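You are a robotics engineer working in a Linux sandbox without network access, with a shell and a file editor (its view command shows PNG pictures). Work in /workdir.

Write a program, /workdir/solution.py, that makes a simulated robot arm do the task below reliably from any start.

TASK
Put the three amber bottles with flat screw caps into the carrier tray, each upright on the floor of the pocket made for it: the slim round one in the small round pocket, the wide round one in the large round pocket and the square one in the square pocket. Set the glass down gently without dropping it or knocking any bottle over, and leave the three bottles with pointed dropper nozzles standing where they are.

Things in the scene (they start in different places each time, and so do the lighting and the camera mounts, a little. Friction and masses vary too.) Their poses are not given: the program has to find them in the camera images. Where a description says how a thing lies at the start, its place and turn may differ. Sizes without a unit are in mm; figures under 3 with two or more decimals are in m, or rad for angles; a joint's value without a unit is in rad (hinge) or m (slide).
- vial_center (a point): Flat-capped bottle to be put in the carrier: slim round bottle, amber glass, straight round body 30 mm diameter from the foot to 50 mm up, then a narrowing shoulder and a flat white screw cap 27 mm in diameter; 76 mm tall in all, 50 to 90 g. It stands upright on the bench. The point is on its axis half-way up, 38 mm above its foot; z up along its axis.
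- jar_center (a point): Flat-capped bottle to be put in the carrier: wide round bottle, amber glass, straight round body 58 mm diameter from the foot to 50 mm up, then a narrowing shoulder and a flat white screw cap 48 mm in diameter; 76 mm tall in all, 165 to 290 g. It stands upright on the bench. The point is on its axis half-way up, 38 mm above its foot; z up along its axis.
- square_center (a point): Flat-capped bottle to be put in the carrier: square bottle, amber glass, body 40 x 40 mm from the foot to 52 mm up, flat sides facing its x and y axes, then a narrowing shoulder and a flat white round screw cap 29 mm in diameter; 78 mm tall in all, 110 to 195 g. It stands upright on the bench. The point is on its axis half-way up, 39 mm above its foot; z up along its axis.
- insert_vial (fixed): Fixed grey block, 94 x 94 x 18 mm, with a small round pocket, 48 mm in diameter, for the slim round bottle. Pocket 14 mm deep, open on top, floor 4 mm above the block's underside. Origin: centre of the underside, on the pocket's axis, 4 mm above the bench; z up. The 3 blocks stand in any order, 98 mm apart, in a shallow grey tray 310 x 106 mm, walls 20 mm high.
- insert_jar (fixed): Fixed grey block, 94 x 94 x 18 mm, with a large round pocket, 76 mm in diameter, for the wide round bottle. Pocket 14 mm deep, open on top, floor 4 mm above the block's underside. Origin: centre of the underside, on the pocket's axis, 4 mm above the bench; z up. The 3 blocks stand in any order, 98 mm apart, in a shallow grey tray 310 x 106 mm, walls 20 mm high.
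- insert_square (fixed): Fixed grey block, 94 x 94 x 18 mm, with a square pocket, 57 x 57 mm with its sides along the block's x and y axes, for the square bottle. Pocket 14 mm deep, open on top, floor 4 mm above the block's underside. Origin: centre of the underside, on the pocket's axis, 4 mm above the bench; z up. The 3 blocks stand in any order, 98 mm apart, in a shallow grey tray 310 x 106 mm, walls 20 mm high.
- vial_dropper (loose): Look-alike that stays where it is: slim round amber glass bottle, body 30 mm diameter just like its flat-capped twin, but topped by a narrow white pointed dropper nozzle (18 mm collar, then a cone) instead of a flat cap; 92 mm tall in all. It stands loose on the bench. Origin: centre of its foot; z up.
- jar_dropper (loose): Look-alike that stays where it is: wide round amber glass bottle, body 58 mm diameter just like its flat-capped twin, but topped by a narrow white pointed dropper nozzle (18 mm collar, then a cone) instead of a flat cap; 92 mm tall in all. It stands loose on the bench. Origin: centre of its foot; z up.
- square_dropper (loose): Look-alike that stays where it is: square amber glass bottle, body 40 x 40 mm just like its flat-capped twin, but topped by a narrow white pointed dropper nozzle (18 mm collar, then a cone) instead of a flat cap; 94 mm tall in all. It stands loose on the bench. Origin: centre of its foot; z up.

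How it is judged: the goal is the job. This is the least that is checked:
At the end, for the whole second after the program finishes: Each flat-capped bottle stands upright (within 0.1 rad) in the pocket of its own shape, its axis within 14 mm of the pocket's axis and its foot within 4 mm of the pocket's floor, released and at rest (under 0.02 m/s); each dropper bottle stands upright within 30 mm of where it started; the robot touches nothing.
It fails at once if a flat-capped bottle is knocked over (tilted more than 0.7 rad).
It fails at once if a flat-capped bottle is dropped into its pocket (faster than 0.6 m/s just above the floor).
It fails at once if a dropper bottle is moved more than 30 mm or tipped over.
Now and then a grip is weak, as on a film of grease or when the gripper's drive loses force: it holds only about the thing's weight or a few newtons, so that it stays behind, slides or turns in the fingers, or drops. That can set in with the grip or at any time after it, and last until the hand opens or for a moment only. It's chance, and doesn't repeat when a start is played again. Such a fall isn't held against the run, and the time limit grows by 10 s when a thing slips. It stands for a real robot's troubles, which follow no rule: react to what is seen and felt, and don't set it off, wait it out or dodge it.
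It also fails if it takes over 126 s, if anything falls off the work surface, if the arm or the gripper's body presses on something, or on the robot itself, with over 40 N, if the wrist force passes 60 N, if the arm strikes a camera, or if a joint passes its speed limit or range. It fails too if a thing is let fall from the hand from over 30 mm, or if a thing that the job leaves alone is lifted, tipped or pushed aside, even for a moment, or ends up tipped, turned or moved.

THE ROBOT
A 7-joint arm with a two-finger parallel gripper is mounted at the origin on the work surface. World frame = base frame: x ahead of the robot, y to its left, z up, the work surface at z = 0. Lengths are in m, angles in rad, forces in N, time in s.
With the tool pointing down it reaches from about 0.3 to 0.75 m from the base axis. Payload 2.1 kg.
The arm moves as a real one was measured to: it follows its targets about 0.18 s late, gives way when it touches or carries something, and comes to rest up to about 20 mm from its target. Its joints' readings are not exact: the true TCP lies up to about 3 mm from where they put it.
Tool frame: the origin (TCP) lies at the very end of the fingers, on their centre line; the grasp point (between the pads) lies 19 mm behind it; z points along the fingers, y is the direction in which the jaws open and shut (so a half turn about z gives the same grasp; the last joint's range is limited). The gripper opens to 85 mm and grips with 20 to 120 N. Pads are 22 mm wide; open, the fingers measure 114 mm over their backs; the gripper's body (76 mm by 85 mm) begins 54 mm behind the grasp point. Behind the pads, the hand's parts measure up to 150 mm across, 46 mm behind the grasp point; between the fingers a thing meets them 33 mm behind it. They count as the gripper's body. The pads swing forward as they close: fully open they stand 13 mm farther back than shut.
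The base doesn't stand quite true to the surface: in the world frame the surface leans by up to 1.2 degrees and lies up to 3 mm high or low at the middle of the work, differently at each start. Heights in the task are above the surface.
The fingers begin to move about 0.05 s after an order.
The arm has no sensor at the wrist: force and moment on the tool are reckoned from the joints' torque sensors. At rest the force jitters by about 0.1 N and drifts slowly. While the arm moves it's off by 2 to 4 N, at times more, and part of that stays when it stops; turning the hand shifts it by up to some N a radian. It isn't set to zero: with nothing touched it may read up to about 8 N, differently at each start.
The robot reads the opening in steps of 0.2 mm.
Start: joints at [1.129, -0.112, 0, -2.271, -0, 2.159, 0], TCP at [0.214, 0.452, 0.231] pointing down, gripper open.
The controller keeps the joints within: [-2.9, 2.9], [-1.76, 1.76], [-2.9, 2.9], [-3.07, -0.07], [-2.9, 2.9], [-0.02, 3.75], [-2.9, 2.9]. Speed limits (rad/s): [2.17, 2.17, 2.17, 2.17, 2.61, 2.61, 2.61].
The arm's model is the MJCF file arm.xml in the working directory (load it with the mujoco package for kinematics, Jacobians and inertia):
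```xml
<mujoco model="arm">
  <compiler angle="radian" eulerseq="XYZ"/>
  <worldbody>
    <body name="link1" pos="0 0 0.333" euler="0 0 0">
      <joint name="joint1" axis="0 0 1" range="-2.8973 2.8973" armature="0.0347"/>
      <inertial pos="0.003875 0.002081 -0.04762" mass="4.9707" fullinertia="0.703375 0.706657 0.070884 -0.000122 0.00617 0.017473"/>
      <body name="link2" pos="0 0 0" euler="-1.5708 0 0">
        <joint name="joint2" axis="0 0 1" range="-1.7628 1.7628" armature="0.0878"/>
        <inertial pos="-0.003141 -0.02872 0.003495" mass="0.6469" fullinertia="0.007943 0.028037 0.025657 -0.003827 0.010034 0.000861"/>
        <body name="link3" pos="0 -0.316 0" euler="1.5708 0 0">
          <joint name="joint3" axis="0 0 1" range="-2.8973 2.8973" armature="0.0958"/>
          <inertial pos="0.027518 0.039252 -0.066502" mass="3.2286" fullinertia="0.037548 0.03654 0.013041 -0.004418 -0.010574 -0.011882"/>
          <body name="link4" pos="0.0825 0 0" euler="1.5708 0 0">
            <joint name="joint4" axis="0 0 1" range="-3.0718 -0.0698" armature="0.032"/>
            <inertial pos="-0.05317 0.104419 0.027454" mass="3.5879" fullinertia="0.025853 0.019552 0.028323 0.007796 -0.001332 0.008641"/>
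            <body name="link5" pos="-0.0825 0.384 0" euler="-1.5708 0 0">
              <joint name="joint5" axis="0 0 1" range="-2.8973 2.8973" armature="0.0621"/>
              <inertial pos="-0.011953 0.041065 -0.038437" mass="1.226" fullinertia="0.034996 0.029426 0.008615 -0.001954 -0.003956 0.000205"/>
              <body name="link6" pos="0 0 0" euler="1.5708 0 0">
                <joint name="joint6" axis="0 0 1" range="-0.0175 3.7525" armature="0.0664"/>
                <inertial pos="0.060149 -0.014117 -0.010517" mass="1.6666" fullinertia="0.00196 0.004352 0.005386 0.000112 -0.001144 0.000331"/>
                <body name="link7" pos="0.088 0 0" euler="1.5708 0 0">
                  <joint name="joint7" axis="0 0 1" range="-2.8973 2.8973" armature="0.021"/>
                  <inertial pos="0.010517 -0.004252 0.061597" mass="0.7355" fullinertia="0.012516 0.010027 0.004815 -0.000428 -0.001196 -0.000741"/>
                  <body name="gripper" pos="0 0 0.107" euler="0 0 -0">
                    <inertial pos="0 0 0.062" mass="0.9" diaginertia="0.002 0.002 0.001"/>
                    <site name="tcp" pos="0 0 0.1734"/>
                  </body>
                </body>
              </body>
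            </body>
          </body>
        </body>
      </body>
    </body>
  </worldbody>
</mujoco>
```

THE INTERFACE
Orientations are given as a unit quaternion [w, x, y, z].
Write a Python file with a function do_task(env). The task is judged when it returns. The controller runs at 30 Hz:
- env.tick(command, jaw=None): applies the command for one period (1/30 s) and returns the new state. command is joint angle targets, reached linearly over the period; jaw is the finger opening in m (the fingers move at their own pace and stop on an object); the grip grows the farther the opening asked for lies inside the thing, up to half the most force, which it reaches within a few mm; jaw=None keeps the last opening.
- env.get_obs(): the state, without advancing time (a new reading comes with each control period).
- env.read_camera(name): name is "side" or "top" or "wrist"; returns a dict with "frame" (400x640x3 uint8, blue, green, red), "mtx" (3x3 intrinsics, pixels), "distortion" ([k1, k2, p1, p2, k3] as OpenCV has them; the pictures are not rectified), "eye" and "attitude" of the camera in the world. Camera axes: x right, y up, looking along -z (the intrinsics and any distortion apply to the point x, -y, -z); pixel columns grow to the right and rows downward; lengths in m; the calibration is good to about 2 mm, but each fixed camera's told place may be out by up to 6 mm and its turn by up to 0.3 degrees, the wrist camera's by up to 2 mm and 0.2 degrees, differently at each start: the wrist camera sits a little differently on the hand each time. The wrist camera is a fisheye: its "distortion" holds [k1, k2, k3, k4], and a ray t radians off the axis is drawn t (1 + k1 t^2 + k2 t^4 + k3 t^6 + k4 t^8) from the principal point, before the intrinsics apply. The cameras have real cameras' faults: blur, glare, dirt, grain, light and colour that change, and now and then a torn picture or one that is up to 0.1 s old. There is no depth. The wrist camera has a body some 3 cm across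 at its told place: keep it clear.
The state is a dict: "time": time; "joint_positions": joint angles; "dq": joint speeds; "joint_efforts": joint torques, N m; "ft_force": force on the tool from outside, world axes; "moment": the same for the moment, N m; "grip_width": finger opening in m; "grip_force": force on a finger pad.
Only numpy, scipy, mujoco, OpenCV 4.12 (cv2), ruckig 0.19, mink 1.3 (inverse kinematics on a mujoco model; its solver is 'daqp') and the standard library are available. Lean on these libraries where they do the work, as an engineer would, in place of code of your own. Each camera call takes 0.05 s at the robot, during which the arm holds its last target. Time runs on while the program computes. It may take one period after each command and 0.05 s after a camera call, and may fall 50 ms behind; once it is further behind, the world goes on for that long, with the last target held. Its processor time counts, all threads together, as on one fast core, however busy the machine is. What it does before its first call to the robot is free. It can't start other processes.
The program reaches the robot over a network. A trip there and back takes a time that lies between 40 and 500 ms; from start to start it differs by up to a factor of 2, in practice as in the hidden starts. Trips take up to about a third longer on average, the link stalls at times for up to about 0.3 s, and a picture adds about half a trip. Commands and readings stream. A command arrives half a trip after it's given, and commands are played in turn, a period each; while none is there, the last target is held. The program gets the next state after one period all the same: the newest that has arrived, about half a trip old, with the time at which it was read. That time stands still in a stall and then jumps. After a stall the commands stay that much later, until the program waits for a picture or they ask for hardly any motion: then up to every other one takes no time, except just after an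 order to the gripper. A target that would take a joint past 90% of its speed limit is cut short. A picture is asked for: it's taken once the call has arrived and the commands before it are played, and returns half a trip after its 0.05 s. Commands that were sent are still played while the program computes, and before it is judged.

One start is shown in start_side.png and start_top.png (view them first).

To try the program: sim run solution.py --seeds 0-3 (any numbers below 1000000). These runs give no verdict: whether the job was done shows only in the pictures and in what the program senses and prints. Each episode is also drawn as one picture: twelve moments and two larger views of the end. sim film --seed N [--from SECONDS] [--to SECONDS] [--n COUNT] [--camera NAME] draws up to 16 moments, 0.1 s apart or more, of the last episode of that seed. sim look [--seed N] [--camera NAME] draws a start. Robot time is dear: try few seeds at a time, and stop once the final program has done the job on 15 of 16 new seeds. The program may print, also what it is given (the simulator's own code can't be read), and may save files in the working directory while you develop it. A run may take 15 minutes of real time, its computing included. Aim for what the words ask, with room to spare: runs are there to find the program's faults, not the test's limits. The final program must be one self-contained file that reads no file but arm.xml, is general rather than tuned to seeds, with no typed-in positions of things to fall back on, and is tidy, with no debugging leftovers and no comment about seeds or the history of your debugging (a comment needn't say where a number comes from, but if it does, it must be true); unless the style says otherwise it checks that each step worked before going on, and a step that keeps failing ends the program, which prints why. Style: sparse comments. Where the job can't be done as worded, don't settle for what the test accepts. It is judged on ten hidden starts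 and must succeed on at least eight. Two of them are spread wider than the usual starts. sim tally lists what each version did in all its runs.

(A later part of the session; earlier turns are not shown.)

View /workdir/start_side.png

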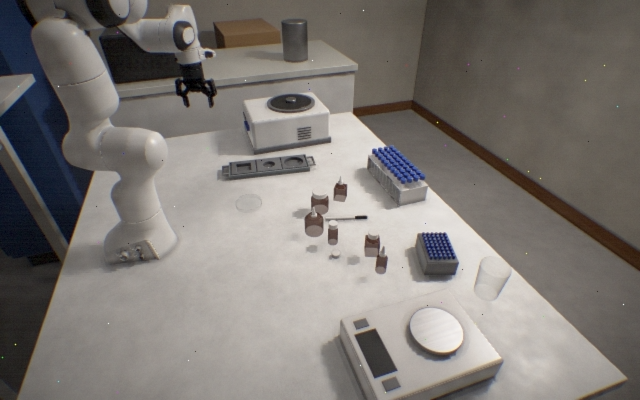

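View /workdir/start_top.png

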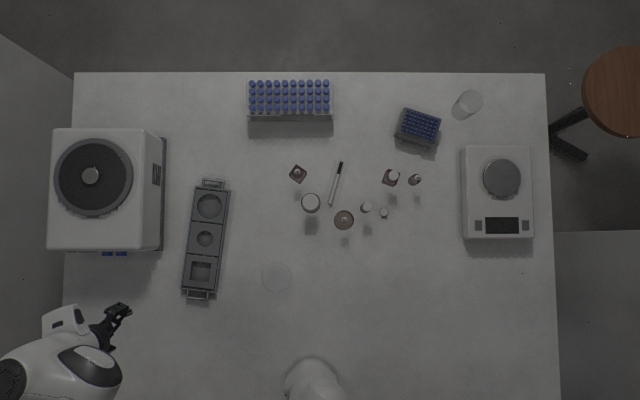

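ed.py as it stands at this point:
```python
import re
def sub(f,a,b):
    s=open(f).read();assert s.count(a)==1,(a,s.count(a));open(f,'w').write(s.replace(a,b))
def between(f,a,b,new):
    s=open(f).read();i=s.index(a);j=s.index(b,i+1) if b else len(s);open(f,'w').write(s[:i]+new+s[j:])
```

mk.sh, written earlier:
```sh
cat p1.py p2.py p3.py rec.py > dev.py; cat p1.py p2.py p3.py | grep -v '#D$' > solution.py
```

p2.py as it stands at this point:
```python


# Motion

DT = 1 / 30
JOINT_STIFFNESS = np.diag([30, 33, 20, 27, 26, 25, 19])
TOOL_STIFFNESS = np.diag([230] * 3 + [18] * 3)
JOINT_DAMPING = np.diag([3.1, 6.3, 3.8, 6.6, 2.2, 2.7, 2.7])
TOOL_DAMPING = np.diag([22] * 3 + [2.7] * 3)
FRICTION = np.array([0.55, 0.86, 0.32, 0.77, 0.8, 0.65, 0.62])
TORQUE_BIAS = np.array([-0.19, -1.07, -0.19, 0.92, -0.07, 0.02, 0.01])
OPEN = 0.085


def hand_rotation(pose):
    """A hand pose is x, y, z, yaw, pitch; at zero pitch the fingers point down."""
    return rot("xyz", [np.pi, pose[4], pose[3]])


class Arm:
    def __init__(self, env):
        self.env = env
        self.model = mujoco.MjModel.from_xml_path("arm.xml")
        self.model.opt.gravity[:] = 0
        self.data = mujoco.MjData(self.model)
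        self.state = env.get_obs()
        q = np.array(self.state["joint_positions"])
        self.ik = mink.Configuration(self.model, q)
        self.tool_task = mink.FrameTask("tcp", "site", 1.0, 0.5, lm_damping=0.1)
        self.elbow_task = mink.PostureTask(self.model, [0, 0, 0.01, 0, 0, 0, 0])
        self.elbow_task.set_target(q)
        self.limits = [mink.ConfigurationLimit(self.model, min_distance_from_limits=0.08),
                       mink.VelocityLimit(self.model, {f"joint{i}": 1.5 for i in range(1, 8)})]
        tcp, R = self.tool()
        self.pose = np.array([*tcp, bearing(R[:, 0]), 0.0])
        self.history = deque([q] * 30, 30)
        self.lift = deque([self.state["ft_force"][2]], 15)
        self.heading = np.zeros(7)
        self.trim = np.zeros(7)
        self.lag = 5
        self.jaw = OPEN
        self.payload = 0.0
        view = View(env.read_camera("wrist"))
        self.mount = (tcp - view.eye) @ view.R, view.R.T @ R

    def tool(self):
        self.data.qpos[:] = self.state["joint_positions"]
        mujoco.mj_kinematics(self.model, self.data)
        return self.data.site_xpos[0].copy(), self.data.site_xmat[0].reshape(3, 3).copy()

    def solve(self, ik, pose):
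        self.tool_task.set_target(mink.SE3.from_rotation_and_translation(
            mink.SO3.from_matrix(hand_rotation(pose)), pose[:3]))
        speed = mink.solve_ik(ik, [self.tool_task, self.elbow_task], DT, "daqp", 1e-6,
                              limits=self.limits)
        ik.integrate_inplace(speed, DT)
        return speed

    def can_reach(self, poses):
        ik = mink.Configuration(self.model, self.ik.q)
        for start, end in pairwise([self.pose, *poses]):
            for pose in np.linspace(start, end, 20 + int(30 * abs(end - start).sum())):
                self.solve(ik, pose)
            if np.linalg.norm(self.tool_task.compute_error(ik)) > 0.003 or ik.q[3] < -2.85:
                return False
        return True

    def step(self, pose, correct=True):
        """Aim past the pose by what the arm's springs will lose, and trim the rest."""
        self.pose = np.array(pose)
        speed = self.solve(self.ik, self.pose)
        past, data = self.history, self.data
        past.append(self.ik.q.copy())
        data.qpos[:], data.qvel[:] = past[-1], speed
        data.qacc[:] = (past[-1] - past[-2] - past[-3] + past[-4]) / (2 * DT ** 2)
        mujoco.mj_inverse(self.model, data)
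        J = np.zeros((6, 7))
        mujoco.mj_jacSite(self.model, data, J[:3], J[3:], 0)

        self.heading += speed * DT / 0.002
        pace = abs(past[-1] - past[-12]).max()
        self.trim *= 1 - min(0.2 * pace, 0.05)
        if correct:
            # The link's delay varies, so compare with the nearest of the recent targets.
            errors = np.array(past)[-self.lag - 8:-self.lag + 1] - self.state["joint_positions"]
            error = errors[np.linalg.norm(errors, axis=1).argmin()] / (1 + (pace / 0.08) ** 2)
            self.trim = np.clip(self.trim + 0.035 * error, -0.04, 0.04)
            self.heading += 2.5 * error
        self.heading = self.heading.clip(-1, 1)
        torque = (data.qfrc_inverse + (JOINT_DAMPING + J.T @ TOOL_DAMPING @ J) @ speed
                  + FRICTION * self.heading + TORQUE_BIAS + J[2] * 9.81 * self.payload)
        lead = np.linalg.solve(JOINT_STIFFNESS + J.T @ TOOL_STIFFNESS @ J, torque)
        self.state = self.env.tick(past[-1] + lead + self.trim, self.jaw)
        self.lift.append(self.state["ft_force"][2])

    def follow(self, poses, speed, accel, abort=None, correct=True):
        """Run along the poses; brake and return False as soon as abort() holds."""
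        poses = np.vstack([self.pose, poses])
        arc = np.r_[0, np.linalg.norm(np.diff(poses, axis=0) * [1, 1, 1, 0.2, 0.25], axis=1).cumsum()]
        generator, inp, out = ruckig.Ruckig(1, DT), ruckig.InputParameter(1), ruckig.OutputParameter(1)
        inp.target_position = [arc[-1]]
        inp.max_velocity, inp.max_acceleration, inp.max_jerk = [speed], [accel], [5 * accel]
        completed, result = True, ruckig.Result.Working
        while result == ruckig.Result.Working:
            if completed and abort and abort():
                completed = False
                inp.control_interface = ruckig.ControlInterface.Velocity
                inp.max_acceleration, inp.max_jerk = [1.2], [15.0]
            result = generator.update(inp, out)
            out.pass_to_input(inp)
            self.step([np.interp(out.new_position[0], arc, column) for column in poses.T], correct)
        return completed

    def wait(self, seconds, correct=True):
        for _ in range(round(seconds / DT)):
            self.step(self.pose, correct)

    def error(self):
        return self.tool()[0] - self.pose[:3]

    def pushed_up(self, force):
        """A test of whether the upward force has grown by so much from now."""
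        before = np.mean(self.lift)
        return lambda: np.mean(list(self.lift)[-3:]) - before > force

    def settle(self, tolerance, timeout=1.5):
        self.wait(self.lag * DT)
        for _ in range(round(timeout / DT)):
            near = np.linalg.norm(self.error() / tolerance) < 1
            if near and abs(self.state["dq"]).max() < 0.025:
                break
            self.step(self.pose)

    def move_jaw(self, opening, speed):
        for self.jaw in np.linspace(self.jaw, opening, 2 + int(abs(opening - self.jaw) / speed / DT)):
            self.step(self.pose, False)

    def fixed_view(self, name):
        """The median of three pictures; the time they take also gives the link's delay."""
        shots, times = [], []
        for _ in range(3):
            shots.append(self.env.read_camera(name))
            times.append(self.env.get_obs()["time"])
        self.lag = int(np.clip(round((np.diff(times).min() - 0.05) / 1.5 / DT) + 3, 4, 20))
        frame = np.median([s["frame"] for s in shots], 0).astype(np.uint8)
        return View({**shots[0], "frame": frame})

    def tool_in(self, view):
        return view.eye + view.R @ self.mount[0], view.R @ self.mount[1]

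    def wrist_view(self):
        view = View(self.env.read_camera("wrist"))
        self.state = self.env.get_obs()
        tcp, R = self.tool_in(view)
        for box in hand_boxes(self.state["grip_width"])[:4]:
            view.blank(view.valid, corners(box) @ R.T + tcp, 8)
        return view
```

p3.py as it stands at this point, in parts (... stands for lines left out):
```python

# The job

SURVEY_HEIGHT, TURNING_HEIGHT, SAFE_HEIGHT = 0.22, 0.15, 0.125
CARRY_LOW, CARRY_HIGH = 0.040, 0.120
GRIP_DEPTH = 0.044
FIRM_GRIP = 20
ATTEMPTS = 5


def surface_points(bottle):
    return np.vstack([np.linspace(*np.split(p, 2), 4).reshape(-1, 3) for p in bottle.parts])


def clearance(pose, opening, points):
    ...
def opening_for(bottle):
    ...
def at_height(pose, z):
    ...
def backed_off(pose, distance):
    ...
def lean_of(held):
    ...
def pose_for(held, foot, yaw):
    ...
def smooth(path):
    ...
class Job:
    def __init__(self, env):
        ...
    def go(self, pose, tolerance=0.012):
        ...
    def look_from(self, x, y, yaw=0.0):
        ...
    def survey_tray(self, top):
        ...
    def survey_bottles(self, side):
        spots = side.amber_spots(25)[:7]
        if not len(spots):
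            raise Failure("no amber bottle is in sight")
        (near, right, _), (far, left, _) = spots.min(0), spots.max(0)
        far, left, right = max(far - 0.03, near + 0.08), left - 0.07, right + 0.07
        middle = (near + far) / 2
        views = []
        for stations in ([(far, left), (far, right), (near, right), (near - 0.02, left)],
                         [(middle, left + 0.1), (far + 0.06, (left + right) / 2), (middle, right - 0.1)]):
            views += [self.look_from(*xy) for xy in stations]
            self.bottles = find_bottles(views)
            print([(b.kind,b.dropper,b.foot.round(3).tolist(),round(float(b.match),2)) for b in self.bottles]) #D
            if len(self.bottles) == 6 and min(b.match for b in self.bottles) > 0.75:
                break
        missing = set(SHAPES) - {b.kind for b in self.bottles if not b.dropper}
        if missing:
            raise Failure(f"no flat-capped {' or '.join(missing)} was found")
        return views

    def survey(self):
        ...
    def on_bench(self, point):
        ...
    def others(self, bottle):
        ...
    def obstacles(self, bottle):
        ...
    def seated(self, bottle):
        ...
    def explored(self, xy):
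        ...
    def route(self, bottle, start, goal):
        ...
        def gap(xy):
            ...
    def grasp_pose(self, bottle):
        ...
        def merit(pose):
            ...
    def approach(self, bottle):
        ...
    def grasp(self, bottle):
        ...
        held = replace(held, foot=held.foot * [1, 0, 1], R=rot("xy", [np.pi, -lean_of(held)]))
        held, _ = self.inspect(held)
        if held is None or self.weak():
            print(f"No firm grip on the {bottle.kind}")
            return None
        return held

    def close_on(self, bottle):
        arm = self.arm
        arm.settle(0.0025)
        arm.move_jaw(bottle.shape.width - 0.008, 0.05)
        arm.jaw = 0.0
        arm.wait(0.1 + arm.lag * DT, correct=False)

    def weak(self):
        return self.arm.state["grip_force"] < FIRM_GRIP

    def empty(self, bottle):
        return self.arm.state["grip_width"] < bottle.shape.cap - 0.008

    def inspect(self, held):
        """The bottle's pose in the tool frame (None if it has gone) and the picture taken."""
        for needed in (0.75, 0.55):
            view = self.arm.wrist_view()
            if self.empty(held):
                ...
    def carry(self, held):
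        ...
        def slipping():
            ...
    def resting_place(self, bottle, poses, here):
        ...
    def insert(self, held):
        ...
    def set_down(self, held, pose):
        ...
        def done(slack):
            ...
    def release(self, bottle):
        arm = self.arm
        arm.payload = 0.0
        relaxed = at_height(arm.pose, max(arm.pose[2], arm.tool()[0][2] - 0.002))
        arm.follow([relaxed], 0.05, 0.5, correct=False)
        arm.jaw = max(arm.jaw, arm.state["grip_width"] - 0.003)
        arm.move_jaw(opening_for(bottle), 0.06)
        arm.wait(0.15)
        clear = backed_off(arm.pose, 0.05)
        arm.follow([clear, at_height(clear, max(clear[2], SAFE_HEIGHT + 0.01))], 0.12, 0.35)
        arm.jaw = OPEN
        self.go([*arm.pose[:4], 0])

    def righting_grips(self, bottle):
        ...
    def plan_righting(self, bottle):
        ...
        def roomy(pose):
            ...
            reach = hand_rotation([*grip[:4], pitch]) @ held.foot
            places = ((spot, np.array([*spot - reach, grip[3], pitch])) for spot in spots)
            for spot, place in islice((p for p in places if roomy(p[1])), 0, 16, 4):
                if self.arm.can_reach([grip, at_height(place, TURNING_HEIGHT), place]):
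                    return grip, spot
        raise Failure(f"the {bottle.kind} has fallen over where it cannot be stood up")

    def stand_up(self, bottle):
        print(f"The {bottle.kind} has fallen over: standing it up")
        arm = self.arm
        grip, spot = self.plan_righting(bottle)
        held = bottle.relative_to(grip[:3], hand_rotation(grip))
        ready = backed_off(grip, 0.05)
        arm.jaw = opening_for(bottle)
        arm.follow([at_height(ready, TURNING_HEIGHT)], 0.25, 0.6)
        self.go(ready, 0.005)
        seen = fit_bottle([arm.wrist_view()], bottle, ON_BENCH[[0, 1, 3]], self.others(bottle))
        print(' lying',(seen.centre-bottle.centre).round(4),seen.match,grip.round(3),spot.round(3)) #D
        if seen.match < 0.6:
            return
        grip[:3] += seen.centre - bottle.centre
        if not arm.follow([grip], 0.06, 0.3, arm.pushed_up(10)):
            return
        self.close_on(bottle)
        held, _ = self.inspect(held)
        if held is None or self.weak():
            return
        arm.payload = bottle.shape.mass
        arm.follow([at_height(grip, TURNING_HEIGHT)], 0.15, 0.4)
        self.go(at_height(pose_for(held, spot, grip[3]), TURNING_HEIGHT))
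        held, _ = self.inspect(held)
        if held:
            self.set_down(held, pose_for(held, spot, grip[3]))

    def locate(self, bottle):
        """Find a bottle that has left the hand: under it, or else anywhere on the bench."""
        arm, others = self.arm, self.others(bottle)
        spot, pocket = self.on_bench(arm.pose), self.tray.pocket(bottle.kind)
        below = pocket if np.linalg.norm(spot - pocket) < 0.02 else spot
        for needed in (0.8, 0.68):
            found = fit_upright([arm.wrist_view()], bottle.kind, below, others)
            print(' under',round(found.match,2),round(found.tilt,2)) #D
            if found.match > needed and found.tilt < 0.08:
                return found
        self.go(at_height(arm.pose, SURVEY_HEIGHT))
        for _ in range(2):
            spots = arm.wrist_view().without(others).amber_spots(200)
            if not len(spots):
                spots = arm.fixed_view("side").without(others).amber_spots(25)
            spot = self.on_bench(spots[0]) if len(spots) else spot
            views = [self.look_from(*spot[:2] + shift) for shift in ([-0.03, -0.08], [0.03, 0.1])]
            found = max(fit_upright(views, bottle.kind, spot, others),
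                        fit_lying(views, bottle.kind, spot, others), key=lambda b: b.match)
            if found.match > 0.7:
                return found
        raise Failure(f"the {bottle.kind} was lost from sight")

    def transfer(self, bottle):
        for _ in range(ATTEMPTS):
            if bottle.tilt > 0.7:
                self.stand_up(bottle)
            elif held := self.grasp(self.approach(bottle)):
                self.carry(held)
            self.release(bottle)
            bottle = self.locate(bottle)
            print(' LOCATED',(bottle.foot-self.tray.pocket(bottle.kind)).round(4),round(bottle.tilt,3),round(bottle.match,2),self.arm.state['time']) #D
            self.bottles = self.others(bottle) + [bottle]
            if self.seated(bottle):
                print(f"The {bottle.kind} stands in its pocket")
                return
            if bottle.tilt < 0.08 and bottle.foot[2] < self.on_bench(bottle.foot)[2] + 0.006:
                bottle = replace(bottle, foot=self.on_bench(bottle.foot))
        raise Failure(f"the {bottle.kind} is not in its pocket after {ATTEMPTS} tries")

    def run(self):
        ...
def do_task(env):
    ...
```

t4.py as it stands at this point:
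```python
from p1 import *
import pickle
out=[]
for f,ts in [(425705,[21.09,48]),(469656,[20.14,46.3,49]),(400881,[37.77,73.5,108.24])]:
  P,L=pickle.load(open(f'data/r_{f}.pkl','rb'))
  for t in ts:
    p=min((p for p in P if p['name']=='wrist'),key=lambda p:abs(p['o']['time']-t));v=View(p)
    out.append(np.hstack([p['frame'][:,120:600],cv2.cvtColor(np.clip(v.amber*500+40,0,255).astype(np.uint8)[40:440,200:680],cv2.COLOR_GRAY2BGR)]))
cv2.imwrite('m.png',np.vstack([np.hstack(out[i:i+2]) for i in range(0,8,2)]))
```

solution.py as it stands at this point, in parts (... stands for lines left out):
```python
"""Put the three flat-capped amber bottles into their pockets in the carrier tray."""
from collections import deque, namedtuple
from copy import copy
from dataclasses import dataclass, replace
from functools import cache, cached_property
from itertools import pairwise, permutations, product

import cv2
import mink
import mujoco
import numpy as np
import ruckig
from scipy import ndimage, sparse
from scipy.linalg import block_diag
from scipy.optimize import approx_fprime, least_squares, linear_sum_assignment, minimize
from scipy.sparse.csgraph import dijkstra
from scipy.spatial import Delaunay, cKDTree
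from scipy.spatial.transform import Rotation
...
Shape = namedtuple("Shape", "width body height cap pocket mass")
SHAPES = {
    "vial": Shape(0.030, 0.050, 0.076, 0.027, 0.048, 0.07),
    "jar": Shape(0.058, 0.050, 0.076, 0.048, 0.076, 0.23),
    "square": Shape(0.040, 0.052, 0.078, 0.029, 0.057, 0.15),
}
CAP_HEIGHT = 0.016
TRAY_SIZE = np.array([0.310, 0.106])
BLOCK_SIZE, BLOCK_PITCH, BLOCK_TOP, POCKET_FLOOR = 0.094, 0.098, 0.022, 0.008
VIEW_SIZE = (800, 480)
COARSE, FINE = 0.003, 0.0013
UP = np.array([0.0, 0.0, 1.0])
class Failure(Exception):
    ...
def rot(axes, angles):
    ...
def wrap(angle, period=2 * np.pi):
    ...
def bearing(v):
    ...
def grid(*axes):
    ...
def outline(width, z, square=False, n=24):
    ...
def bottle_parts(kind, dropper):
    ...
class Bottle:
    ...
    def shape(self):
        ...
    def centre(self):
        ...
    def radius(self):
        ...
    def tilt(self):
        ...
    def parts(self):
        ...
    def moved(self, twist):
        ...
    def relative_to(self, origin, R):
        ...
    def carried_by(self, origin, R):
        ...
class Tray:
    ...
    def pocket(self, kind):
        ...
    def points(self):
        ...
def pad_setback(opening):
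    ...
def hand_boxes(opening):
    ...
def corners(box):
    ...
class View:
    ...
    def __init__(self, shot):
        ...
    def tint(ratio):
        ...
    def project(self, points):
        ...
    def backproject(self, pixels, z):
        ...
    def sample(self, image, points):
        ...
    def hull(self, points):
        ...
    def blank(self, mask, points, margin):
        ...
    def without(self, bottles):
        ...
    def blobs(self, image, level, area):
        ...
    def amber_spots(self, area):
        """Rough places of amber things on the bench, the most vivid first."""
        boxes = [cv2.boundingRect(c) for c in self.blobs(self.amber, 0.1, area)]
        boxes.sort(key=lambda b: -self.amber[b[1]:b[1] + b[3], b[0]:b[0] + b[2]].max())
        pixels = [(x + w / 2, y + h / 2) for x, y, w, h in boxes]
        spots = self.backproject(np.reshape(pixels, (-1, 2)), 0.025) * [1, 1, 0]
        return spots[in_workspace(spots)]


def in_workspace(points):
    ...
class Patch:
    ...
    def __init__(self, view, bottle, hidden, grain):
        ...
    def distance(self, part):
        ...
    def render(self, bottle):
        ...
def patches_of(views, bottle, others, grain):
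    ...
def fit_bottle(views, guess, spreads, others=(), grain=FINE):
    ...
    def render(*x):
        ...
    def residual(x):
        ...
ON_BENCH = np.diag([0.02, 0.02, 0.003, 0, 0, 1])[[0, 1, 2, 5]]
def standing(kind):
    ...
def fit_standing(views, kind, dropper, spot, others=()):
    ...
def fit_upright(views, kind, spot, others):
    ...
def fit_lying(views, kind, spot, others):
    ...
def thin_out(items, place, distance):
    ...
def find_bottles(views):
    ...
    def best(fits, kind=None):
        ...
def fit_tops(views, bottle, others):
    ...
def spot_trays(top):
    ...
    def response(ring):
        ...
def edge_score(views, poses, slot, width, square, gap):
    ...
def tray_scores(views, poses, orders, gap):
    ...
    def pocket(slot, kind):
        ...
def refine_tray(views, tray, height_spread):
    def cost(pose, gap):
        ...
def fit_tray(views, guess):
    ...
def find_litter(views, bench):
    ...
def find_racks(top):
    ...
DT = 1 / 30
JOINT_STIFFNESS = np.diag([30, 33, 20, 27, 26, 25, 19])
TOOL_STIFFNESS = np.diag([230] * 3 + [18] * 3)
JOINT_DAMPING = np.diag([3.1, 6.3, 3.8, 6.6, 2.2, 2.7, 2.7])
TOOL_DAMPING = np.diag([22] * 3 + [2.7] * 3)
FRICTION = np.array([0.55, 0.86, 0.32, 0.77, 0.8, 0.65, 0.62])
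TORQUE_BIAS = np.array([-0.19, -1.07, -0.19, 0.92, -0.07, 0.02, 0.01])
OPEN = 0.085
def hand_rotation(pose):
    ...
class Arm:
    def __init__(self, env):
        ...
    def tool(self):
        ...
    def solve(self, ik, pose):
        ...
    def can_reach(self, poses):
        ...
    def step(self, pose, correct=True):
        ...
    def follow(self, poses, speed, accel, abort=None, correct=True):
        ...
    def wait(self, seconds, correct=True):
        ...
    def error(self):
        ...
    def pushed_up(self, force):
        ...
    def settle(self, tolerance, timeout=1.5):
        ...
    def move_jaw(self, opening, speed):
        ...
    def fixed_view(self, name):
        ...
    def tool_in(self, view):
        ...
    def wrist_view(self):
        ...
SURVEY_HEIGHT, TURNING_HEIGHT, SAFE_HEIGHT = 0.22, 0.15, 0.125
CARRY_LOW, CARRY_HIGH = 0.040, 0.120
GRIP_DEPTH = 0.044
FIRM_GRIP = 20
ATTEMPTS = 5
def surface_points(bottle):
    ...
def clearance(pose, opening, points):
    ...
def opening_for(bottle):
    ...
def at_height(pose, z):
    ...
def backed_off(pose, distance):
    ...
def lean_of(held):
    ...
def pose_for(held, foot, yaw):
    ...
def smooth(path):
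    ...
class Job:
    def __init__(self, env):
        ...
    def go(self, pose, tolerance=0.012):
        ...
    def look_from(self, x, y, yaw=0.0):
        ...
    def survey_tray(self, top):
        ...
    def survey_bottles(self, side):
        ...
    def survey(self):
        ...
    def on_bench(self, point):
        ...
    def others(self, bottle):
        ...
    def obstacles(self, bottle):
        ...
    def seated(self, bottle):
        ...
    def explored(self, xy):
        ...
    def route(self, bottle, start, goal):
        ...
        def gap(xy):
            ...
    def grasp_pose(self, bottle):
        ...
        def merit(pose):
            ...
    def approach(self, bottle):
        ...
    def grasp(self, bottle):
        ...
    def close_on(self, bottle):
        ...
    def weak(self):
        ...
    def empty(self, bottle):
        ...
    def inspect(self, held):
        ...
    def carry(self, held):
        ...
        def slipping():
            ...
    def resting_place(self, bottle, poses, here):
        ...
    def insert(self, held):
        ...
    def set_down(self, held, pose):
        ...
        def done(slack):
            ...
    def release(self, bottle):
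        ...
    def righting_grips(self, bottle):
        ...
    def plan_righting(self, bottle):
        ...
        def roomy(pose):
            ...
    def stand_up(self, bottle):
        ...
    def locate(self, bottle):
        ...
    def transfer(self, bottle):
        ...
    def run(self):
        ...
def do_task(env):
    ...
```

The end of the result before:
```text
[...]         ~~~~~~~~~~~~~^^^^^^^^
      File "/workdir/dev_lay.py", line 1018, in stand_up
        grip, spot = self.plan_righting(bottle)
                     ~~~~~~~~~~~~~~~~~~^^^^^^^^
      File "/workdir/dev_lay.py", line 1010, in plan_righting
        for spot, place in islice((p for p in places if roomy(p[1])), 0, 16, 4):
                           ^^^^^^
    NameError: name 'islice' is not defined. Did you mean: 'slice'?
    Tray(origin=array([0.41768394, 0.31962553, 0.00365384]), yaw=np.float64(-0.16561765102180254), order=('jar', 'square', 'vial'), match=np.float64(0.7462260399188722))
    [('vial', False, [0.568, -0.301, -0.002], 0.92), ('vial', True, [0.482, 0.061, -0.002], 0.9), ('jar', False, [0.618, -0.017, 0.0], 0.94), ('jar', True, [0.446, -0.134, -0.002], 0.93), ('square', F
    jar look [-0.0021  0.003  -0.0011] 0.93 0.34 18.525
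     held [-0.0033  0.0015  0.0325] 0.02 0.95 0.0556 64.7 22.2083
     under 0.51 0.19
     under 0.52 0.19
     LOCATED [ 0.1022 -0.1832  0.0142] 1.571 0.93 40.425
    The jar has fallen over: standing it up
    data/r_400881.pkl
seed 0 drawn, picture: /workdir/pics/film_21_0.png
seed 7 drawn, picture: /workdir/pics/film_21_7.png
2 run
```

```bash
cd /workdir; sed -i 's/import pairwise/import islice, pairwise/' p1.py; sed -i 's/(0.8, 0.68)/(0.8, 0.73)/' p3.py
cat > lint.py <<'E'
import ast,builtins
src=open('solution.py').read();T=ast.parse(src);N=list(ast.walk(T))
defs={n.id for n in N if isinstance(n,ast.Name) and isinstance(n.ctx,ast.Store)}|{n.name for n in N if isinstance(n,(ast.FunctionDef,ast.ClassDef))}|{n.arg for n in N if isinstance(n,ast.arg)}|{n.asname or n.name for n in N if isinstance(n,ast.alias)}
use={n.id for n in N if isinstance(n,ast.Name) and isinstance(n.ctx,ast.Load)}
att={n.attr for n in N if isinstance(n,ast.Attribute)}
print('undefined',use-defs-set(dir(builtins)),'unused',defs-use-att,'long',[i+1 for i,l in enumerate(src.splitlines()) if len(l)>103],len(src.splitlines()))
E
sh mk.sh; python lint.py; (cat dev.py inj.py; echo "TICKS=12;KIND=3") > dev_drop.py; cat dev.py lay.py > dev_lay.py; sim run dev_drop.py --seeds 6 | cut -c1-160
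```

```text
undefined {'why'} unused {'do_task', '__init__', '_'} long [727] 1083
seed 6: ran (119.15 s, 4.65 s of it while the program computed)
  peaks (forces smoothed over 0.04 s; joint_speed as a share of its limit): {'wrist_N': 8.48, 'joint_speed': 0.91}
  printed:
    Tray(origin=array([0.4690606 , 0.28124116, 0.00184758]), yaw=np.float64(-0.06598157976410207), order=('square', 'jar', 'vial'), match=np.float64(0.715346138
    [('vial', False, [0.556, -0.098, -0.001], 0.91), ('vial', True, [0.418, -0.299, 0.005], 0.81), ('jar', False, [0.668, -0.02, 0.001], 0.9), ('jar', True, [0.
    jar look [-0.0001  0.004  -0.0012] 0.81 0.33 20.525
     held [-0.002   0.0004  0.033 ] 0.0 0.98 0.0554 63.8 23.9083
     route 0.027 405
     held [-0.0018  0.0003  0.0337] 0.01 0.98 0.0554 63.7 25.2333
     held [-0.0019  0.0005  0.033 ] 0.0 0.98 0.0554 63.7 29.3
     tray [-0.0017  0.0021  0.0003] 0.44
     down [0.002  0.0013 0.0134] 0.0011 True 32.875
     under 0.79 0.02
     under 0.78 0.02
     LOCATED [-0.0003  0.0027 -0.0009] 0.016 0.78 36.2583
    The jar stands in its pocket
    vial look [-0.0025  0.0042 -0.0004] 0.92 0.68 38.7667
     held [-0.0015  0.0004  0.033 ] 0.0 0.98 0.0276 59.8 42.8667
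     route 0.039 412
     held [-0.0015  0.0004  0.0333] 0.01 0.98 0.0276 59.6 44.3083
    INJECT 45.6167
     held [0.0056 0.006  0.0846] 0.23 0.32 0.0194 0.0 46.2917
    The vial is not in the hand
     under 0.63 0.14
     under 0.62 0.13
     LOCATED [-0.0843 -0.2099  0.0044] 1.571 0.92 54.475
    The vial has fallen over: standing it up
     lying [-0.0009  0.0018  0.    ] 0.9403167 [0.479 0.1   0.011 1.667 0.6  ] [0.48  0.15  0.002]
     held [-0.0303 -0.0007  0.0191] 1.69 0.97 0.0278 60.5 61.425
     held [-0.0297 -0.001   0.0201] 0.12 0.96 0.0278 60.1 65.6167
     down [ 0.0009 -0.0001  0.005 ] 0.0024 True 69.0
     under 0.0 0.21
     under 0.0 0.21
     LOCATED [-0.0767 -0.1271 -0.0088] 0.01 0.93 80.5167
    vial look [-0.0016  0.0016 -0.0005] 0.93 0.68 82.3583
     held [-0.0018  0.0002  0.0323] 0.0 0.98 0.0278 59.0 85.525
     route 0.039 171
     held [-0.0019  0.0002  0.0323] 0.01 0.98 0.0278 59.1 86.8417
     held [-0.0018  0.0003  0.0323] 0.0 0.98 0.0278 59.1 89.1917
     tray [-0.0016  0.0031 -0.    ] 0.37
     down [0.0006 0.001  0.0104] -0.0017 True 93.275
     under 0.83 0.02
     LOCATED [-0.0016  0.0038 -0.001 ] 0.018 0.83 96.4333
    The vial stands in its pocket
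    square look [-0.0011  0.0039 -0.0015] 0.89 0.67 99.575
     held [-0.0011  0.0001  0.0362] 0.0 0.98 0.0387 60.5 102.8583
     route 0.033 460
     held [-0.0015  0.0001  0.0361] 0.01 0.98 0.0387 60.4 104.2167
     held [-0.0002  0.0001  0.0394] 0.01 0.98 0.0382 67.4 105.6417
     held [-0.0007  0.0005  0.0379] 0.02 0.98 0.0382 67.4 109.4333
     tray [-0.0018  0.0009  0.0005] 0.26
     down [0.0005 0.001  0.0129] 0.0018 True 112.95
     under 0.84 0.02
     LOCATED [-0.0018  0.0016 -0.0012] 0.022 0.84 116.2
    The square stands in its pocket
    data/r_469656.pkl
seed 6 drawn, picture: /workdir/pics/film_22_6.png
1 run
```

```bash
cd /workdir; python -c "
import pickle,numpy as np
np.set_printoptions(precision=2,suppress=True,linewidth=200)
P,L=pickle.load(open('data/r_469656.pkl','rb'))
for l in L[::3]:
  if abs(l[2]['dq']).max()>1.3:print(l[2]['time'],l[0],l[1][0],l[2]['joint_positions'],l[2]['dq'])"; sed -n 727p solution.py
```

```text
63.725 [0.48 0.12 0.15 1.67 0.06] [0.48 0.1  0.15] [ 0.34  0.03 -0.02 -2.33 -0.37  2.27 -1.09] [-0.46 -0.34 -0.05 -0.38  1.26  0.75 -1.3 ]
63.8167 [ 0.48  0.12  0.15  1.67 -0.06] [0.48 0.1  0.15] [ 0.3   0.   -0.02 -2.36 -0.24  2.33 -1.22] [-0.44 -0.23  0.   -0.32  1.48  0.59 -1.48]
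63.925 [ 0.48  0.12  0.15  1.67 -0.18] [0.48 0.11 0.15] [ 0.25 -0.01 -0.01 -2.39 -0.07  2.38 -1.38] [-0.4  -0.08  0.08 -0.21  1.46  0.35 -1.43]
64.125 [ 0.48  0.13  0.15  1.67 -0.42] [0.48 0.11 0.15] [ 0.37 -0.02 -0.18 -2.41  0.15  2.41 -1.59] [ 1.31 -0.08 -1.59 -0.07  1.19  0.   -1.11]
64.225 [ 0.48  0.13  0.15  1.67 -0.54] [0.48 0.11 0.15] [ 0.51 -0.03 -0.36 -2.42  0.28  2.39 -1.72] [ 1.41 -0.12 -1.83 -0.    1.56 -0.39 -1.49]
64.325 [ 0.48  0.14  0.15  1.67 -0.66] [0.47 0.11 0.16] [ 0.65 -0.04 -0.55 -2.41  0.45  2.33 -1.89] [ 1.35  0.01 -1.94  0.07  1.81 -0.73 -1.8 ]
64.4167 [ 0.48  0.14  0.15  1.67 -0.77] [0.47 0.12 0.16] [ 0.77 -0.03 -0.73 -2.4   0.62  2.25 -2.06] [ 1.27  0.25 -1.97  0.19  1.9  -1.08 -1.87]
64.5167 [ 0.48  0.14  0.15  1.67 -0.89] [0.47 0.12 0.17] [ 0.87  0.01 -0.89 -2.38  0.79  2.14 -2.23] [ 0.27  0.48 -0.83  0.22  1.24 -0.89 -1.31]
64.7167 [ 0.48  0.15  0.15  1.67 -1.04] [0.48 0.13 0.17] [ 0.69  0.13 -0.77 -2.32  0.98  1.99 -2.39] [-1.55  0.72  1.42  0.37  0.83 -0.73 -0.68]
64.825 [ 0.48  0.15  0.15  1.67 -1.08] [0.48 0.14 0.16] [ 0.51  0.19 -0.61 -2.28  1.04  1.92 -2.45] [-1.81  0.52  1.66  0.27  0.48 -0.65 -0.47]
64.925 [ 0.48  0.15  0.15  1.67 -1.09] [0.48 0.15 0.15] [ 0.32  0.24 -0.43 -2.26  1.08  1.86 -2.5 ] [-1.95  0.4   1.78  0.2   0.27 -0.44 -0.35]
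65.0167 [ 0.48  0.15  0.15  1.67 -1.09] [0.48 0.15 0.15] [ 0.14  0.27 -0.26 -2.24  1.09  1.84 -2.52] [-1.98  0.28  1.87  0.14  0.01 -0.13 -0.18]
65.1167 [ 0.48  0.15  0.15  1.67 -1.09] [0.48 0.16 0.15] [-0.05  0.29 -0.08 -2.23  1.09  1.84 -2.53] [-1.85  0.14  1.82  0.07 -0.15  0.11 -0.  ]
72.9833 [ 0.49  0.1   0.14  1.67 -0.15] [0.49 0.1  0.14] [ 0.04  0.05  0.01 -2.38  0.56  2.34 -2.02] [ 0.52 -0.21 -0.01 -0.2  -1.37  0.68  1.45]
73.075 [ 0.49  0.1   0.14  1.67 -0.07] [0.49 0.1  0.13] [ 0.09  0.03  0.01 -2.39  0.43  2.39 -1.88] [ 0.76 -0.13 -0.3  -0.13 -1.49  0.46  1.57]
73.175 [ 0.49  0.1   0.14  1.67 -0.03] [0.49 0.1  0.13] [ 0.2   0.02 -0.06 -2.4   0.29  2.42 -1.74] [ 1.   -0.03 -0.69 -0.04 -1.49  0.18  1.47]
77.2667 [0.47 0.08 0.22 0.99 0.  ] [0.48 0.09 0.22] [ 0.18 -0.13  0.01 -2.33 -0.    2.19 -1.11] [-0.05 -0.11  0.   -0.13 -0.    0.03  1.51]
77.3667 [0.47 0.08 0.22 0.85 0.  ] [0.48 0.09 0.22] [ 0.17 -0.14  0.01 -2.34 -0.    2.19 -0.95] [-0.05 -0.11 -0.   -0.14 -0.    0.07  1.53]
77.475 [0.47 0.08 0.22 0.7  0.  ] [0.47 0.08 0.22] [ 0.17 -0.15  0.01 -2.35 -0.    2.2  -0.79] [-0.05 -0.1   0.   -0.12  0.    0.03  1.48]
77.5667 [0.46 0.08 0.22 0.55 0.  ] [0.47 0.08 0.22] [ 0.17 -0.16  0.01 -2.36 -0.    2.2  -0.66] [-0.05 -0.1   0.   -0.11  0.    0.01  1.46]
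77.6667 [0.46 0.07 0.22 0.4  0.  ] [0.47 0.08 0.22] [ 0.16 -0.17  0.01 -2.37 -0.    2.2  -0.51] [-0.05 -0.1   0.   -0.1  -0.    0.01  1.45]
77.775 [0.46 0.07 0.22 0.26 0.  ] [0.46 0.08 0.22] [ 0.16 -0.18  0.01 -2.38 -0.    2.2  -0.35] [-0.05 -0.1   0.   -0.1  -0.    0.    1.44]
77.8667 [0.46 0.07 0.22 0.15 0.  ] [0.46 0.07 0.22] [ 0.15 -0.19  0.01 -2.39 -0.    2.2  -0.22] [-0.05 -0.1   0.   -0.1  -0.    0.    1.44]
                         [(middle, left + 0.1), (far + 0.06, (left + right) / 2), (middle, right - 0.1)]):
```

```bash
cd /workdir; python - <<'E'
from ed import *
f='p2.py'
sub(f,''',
                       mink.VelocityLimit(self.model, {f"joint{i}": 1.5 for i in range(1, 8)})]''',']')
sub(f,'''        ik.integrate_inplace(speed''','''        speed = speed / max(1, abs(speed).max() / JOINT_SPEED)
        ik.integrate_inplace(speed''')
sub(f,'OPEN = ','JOINT_SPEED = 1.4\nOPEN = ')
sub(f,'[1, 1, 1, 0.2, 0.25]','[1, 1, 1, 0.24, 0.38]')
f='p3.py'
between(f,'        middle = (near','            views += [self.look_from(*xy)','''        x, y = (near + far) / 2, (left + right) / 2
        views = []
        for stations in ([(far, left), (far, right), (near, right), (near - 0.02, left)],
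                         [(x, left + 0.1), (far + 0.06, y), (x, right - 0.1)]):
''')
between(f,'    def stand_up','''        print(f"The {bottle.kind} has fallen''','''    def stand_up(self, bottle):
        """Returns where the bottle should be afterwards."""
''')
s=open(f).read();i=s.index('    def stand_up');j=s.index('    def locate')
s=s[:i]+s[i:j].replace('return\n','return bottle.centre\n').rstrip()+'\n        return spot\n\n'+s[j:];open(f,'w').write(s)
sub(f,'def locate(self, bottle):','def locate(self, bottle, expected):')
sub(f,'under it, or else anywhere','where expected, or else anywhere')
sub(f,'spot, pocket = self.on_bench(arm.pose)','spot, pocket = self.on_bench(expected)')
between(f,'                self.stand_up(bottle)',"            print(' LOCATED'",'''                expected = self.stand_up(bottle)
                self.release(bottle)
                self.go([*expected[:2], *self.arm.pose[2:]])
            else:
                if held := self.grasp(self.approach(bottle)):
                    self.carry(held)
                expected = self.arm.pose[:3]
                self.release(bottle)
            bottle = self.locate(bottle, expected)
''')
sub(f,'ATTEMPTS = 5','ATTEMPTS = 6')
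E
sh mk.sh; python lint.py; cat dev.py lay.py > dev_lay.py; sim run dev_lay.py --seeds 0,7 | cut -c1-160
```

```text
undefined {'why'} unused {'_', '__init__', 'do_task'} long [] 1090
seed 0: stopped at 126.01 s: out of time (126.01 s, 5.03 s of it while the program computed)
  peaks (forces smoothed over 0.04 s; joint_speed as a share of its limit): {'wrist_N': 7.76, 'joint_speed': 0.64}
  printed:
    Tray(origin=array([0.52273279, 0.29709199, 0.00397772]), yaw=np.float64(0.0971215779964627), order=('jar', 'vial', 'square'), match=np.float64(0.72362850268
    [('vial', False, [0.589, -0.273, 0.001], 0.91), ('vial', True, [0.651, -0.145, 0.001], 0.91), ('jar', False, [0.475, -0.102, -0.0], 0.95), ('jar', True, [0.
    square look [-0.0032  0.0005 -0.0011] 0.97 0.71 19.0167
     held [0.0008 0.0003 0.035 ] 0.01 0.98 0.0387 61.3 22.1917
     under 0.55 0.16
     under 0.6 0.17
     LOCATED [-0.0561 -0.1556  0.0065] 1.571 0.84 41.4917
    The square has fallen over: standing it up
     lying [-0.0038  0.006   0.    ] 0.8245507 [ 0.545  0.123  0.014 -2.181  0.8  ] [0.549 0.13  0.002]
     held [-0.0178  0.0001  0.0193] 1.36 0.93 0.0393 61.2 49.525
     held [-0.0121 -0.      0.0232] 0.12 0.95 0.0393 61.0 53.9917
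     down [ 0.0005 -0.0012  0.0128] 0.0233 True 56.825
     under 0.72 0.11
     under 0.72 0.12
     LOCATED [-0.1092 -0.2487  0.007 ] 1.571 0.85 68.6167
    The square has fallen over: standing it up
     lying [-0.0025  0.0003  0.    ] 0.9709171 [0.526 0.088 0.015 1.099 0.8  ] [0.493 0.111 0.002]
     held [-0.0272 -0.0005  0.0259] 1.69 0.87 0.0399 4.0 75.825
     under 0.68 0.18
     under 0.69 0.18
     LOCATED [-0.1082 -0.2493  0.0081] 1.571 0.86 87.575
    The square has fallen over: standing it up
     lying [-0.0024  0.      0.    ] 0.97404575 [0.528 0.087 0.016 1.088 0.8  ] [0.494 0.11  0.002]
     held [-0.029  -0.0002  0.0235] 1.72 0.98 0.0389 61.3 94.8333
     held [-0.0275 -0.0004  0.0265] 0.03 0.93 0.0389 61.1 99.675
     down [0.0045 0.0024 0.0124] 0.0001 True 103.5417
     under 0.96 0.01
     LOCATED [-0.1227 -0.2049 -0.0113] 0.01 0.96 109.6
    square look [-0.0008 -0.0028 -0.0004] 0.97 0.73 112.025
     held [-0.0005  0.0002  0.0342] 0.0 0.98 0.0387 60.5 115.3833
     route 0.124 246
     held [-0.0007  0.0002  0.0347] 0.01 0.98 0.0387 60.3 116.9
     held [-0.0011  0.0002  0.0338] 0.0 0.98 0.0387 60.4 120.1083
     tray [-0.0021  0.0032 -0.0002] 0.41
     down [-0.002  -0.0003  0.0128] 0.0006 False 124.35
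    data/r_433225.pkl
seed 7: stopped at 126.01 s: out of time (126.01 s, 4.7 s of it while the program computed)
  peaks (forces smoothed over 0.04 s; joint_speed as a share of its limit): {'wrist_N': 9.9, 'joint_speed': 0.81}
  printed:
    Tray(origin=array([0.41765339, 0.31961035, 0.00376391]), yaw=np.float64(-0.16576240681108906), order=('jar', 'square', 'vial'), match=np.float64(0.743714382
    [('vial', False, [0.568, -0.301, -0.002], 0.92), ('vial', True, [0.482, 0.061, -0.002], 0.9), ('jar', False, [0.618, -0.017, 0.0], 0.93), ('jar', True, [0.4
    jar look [-0.0022  0.0031 -0.0012] 0.93 0.34 18.875
     held [-0.0033  0.0014  0.0327] 0.02 0.96 0.0556 65.0 22.5583
     under 0.51 0.19
     under 0.51 0.19
     LOCATED [ 0.1046 -0.1777  0.0141] 1.571 0.93 41.55
    The jar has fallen over: standing it up
     lying [-0.006  -0.0016  0.    ] 0.97285795 [ 0.445  0.187  0.018 -2.157 -0.35 ] [0.439 0.179 0.002]
     held [0.0353 0.0006 0.0027] 1.56 0.99 0.056 64.0 49.7333
     held [0.0356 0.0005 0.0054] 0.04 0.96 0.056 64.0 55.925
     down [0.0025 0.0024 0.0059] -0.0046 True 59.7167
     under 0.98 0.01
     LOCATED [ 0.1204 -0.1649 -0.01  ] 0.009 0.98 66.6833
    jar look [ 0.0024 -0.0018 -0.001 ] 0.95 0.37 69.4917
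     held [0.     0.0014 0.0335] 0.02 0.92 0.0556 63.0 72.6
     route 0.06 228
     held [0.0002 0.0015 0.0337] 0.02 0.97 0.0556 63.8 73.9333
     held [-0.0003  0.0016  0.0323] 0.02 0.86 0.0556 63.8 76.675
     tray [-0.0028  0.0009 -0.    ] 0.22
     down [0.0009 0.0003 0.0132] -0.0008 True 80.3833
     under 0.96 0.03
     LOCATED [-0.0015  0.0002  0.0004] 0.035 0.96 83.4917
    The jar stands in its pocket
    square look [ 0.0025  0.0004 -0.0017] 0.95 0.71 86.9
     held [-0.0016  0.0017  0.0369] 0.02 0.98 0.0385 60.6 90.5
     route 0.036 647
     held [-0.0016  0.0017  0.0371] 0.01 0.98 0.0385 60.3 91.9
     held [-0.0019  0.0019  0.0364] 0.01 0.77 0.0385 60.3 97.6417
     tray [-0.0022  0.0017  0.0006] 0.49
     down [0.0001 0.0007 0.0131] 0.0015 True 101.2333
     under 0.95 0.01
     LOCATED [-0.0016  0.001  -0.0003] 0.007 0.95 104.3083
    The square stands in its pocket
    vial look [ 0.0019  0.0026 -0.0006] 0.93 0.68 107.6833
     held [-0.002   0.0012  0.0338] 0.02 0.98 0.0276 59.9 111.5667
     route 0.049 811
     held [-0.0017  0.0014  0.0343] 0.01 0.98 0.0276 59.8 112.9
     held [-0.0023  0.0014  0.0331] 0.01 0.63 0.0276 59.8 119.8167
     held [-0.0023  0.0014  0.0333] 0.01 0.64 0.0276 59.8 120.0917
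     tray [-0.0019  0.0028 -0.    ] 0.43
     down [-0.0019  0.0002  0.01  ] 0.0015 True 124.2167
    data/r_400881.pkl
seed 0 drawn, picture: /workdir/pics/film_24_0.png
seed 7 drawn, picture: /workdir/pics/film_24_7.png
2 run
```

```bash
cd /workdir; python - <<'E'
from ed import *
f='p3.py'
between(f,'    def locate','    def transfer','''    def locate(self, bottle, expected):
        """Find a bottle that has left the hand: where expected, or else anywhere on the bench."""
        arm, others = self.arm, self.others(bottle)
        spot, pocket = self.on_bench(expected), self.tray.pocket(bottle.kind)
        for attempt, needed in enumerate((0.85, 0.75, 0.75, 0.7, 0.6)):
            view = arm.wrist_view()
            below = pocket if np.linalg.norm(spot - pocket) < 0.025 else spot
            found = fit_upright([view], bottle.kind, below, others)
            spots = view.without(others).amber_spots(300)
            if found.match < 0.88 and len(spots):
                spot = self.on_bench(min(spots, key=lambda s: np.linalg.norm(s - spot)))
                found = max(found, fit_upright([view], bottle.kind, spot, others),
                            fit_lying([view], bottle.kind, spot, others), key=lambda b: b.match)
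            print(' under',round(found.match,2),round(found.tilt,2)) #D
            if found.match > needed and view.sample(view.valid, found.parts[0]).mean() > 0.9:
                return found
            if attempt:
                if not len(spots):
                    spots = arm.fixed_view("side").without(others).amber_spots(25)
                    spot = self.on_bench(spots[0]) if len(spots) else spot
                hover = np.array([*spot[:2], arm.pose[2], bearing(spot) + 0.4 * (-1) ** attempt, 0])
                if arm.can_reach([hover]):
                    self.go(hover)
        raise Failure(f"the {bottle.kind} was lost from sight")

''')
between(f,'    def close_on','    def weak','''    def close_on(self, bottle):
        arm = self.arm
        arm.settle(0.0025)
        for last in (False, True):
            arm.move_jaw(bottle.shape.width - 0.008, 0.05)
            arm.jaw = 0.0
            arm.wait(0.1 + arm.lag * DT, correct=False)
            if last or not self.weak():
                return
            print(f"The grip on the {bottle.kind} feels weak: gripping again")
            arm.move_jaw(opening_for(bottle), 0.1)

''')
sub(f,'arm.jaw = max(arm.jaw, arm.state["grip_width"] - 0.003)\n        arm.move_jaw(opening_for(bottle), 0.06)','arm.jaw = max(arm.jaw, arm.state["grip_width"] - 0.003)\n        arm.move_jaw(opening_for(bottle), 0.07)')
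E
sh mk.sh; python lint.py; cat > t5.py <<'E'
from solution import *
import pickle,time
for f,k,ts in [(433225,'square',[(30,36),(60,63.5),(79,83)]),(400881,'jar',[(30,36)]),(469656,'vial',[(48,50)])]:
  P,L=pickle.load(open(f'data/r_{f}.pkl','rb'))
  for p in P:
    if p['name']=='wrist' and any(a<p['o']['time']<b for a,b in ts):
      v=View(p);c=min(L,key=lambda l:abs(l[2]['time']-p['o']['time']))[0][:3];s=min(v.amber_spots(300),key=lambda s:np.linalg.norm(s-c))+[0,0,.002]
      t=time.time();b=fit_lying([v],k,s,[]);t=time.time()-t
      print(k,p['o']['time'],b.centre.round(3),round(bearing(b.R[:,2]),2),[round(float(fit_bottle([v],b.moved([0,0,0,0,0,a]),ON_BENCH).match),3) for a in (0,1.57,3.14,-1.57)],round(fit_upright([v],k,s,[]).match,2),round(t,2))
E
python t5.py
```

```text
undefined {'why'} unused {'_', 'do_task', '__init__'} long [] 1097
square 35.925 [0.544 0.128 0.02 ] 0.98 [0.929, 0.644, 0.877, 0.633] 0.61 0.16
square 61.9583 [0.518 0.083 0.022] 1.11 [0.977, 0.655, 0.928, 0.652] 0.77 0.12
square 62.2583 [0.518 0.083 0.022] 1.11 [0.976, 0.656, 0.928, 0.652] 0.78 0.13
square 81.9333 [0.525 0.089 0.019] -2.08 [0.86, 0.671, 0.852, 0.68] 0.71 0.12
square 82.2417 [0.526 0.089 0.019] -2.06 [0.858, 0.665, 0.851, 0.679] 0.71 0.12
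vial 49.5917 [0.479 0.091 0.014] 1.66 [0.959, 0.42, 0.912, 0.418] 0.62 0.1
vial 49.875 [0.479 0.091 0.014] 1.65 [0.956, 0.419, 0.911, 0.418] 0.62 0.1
```

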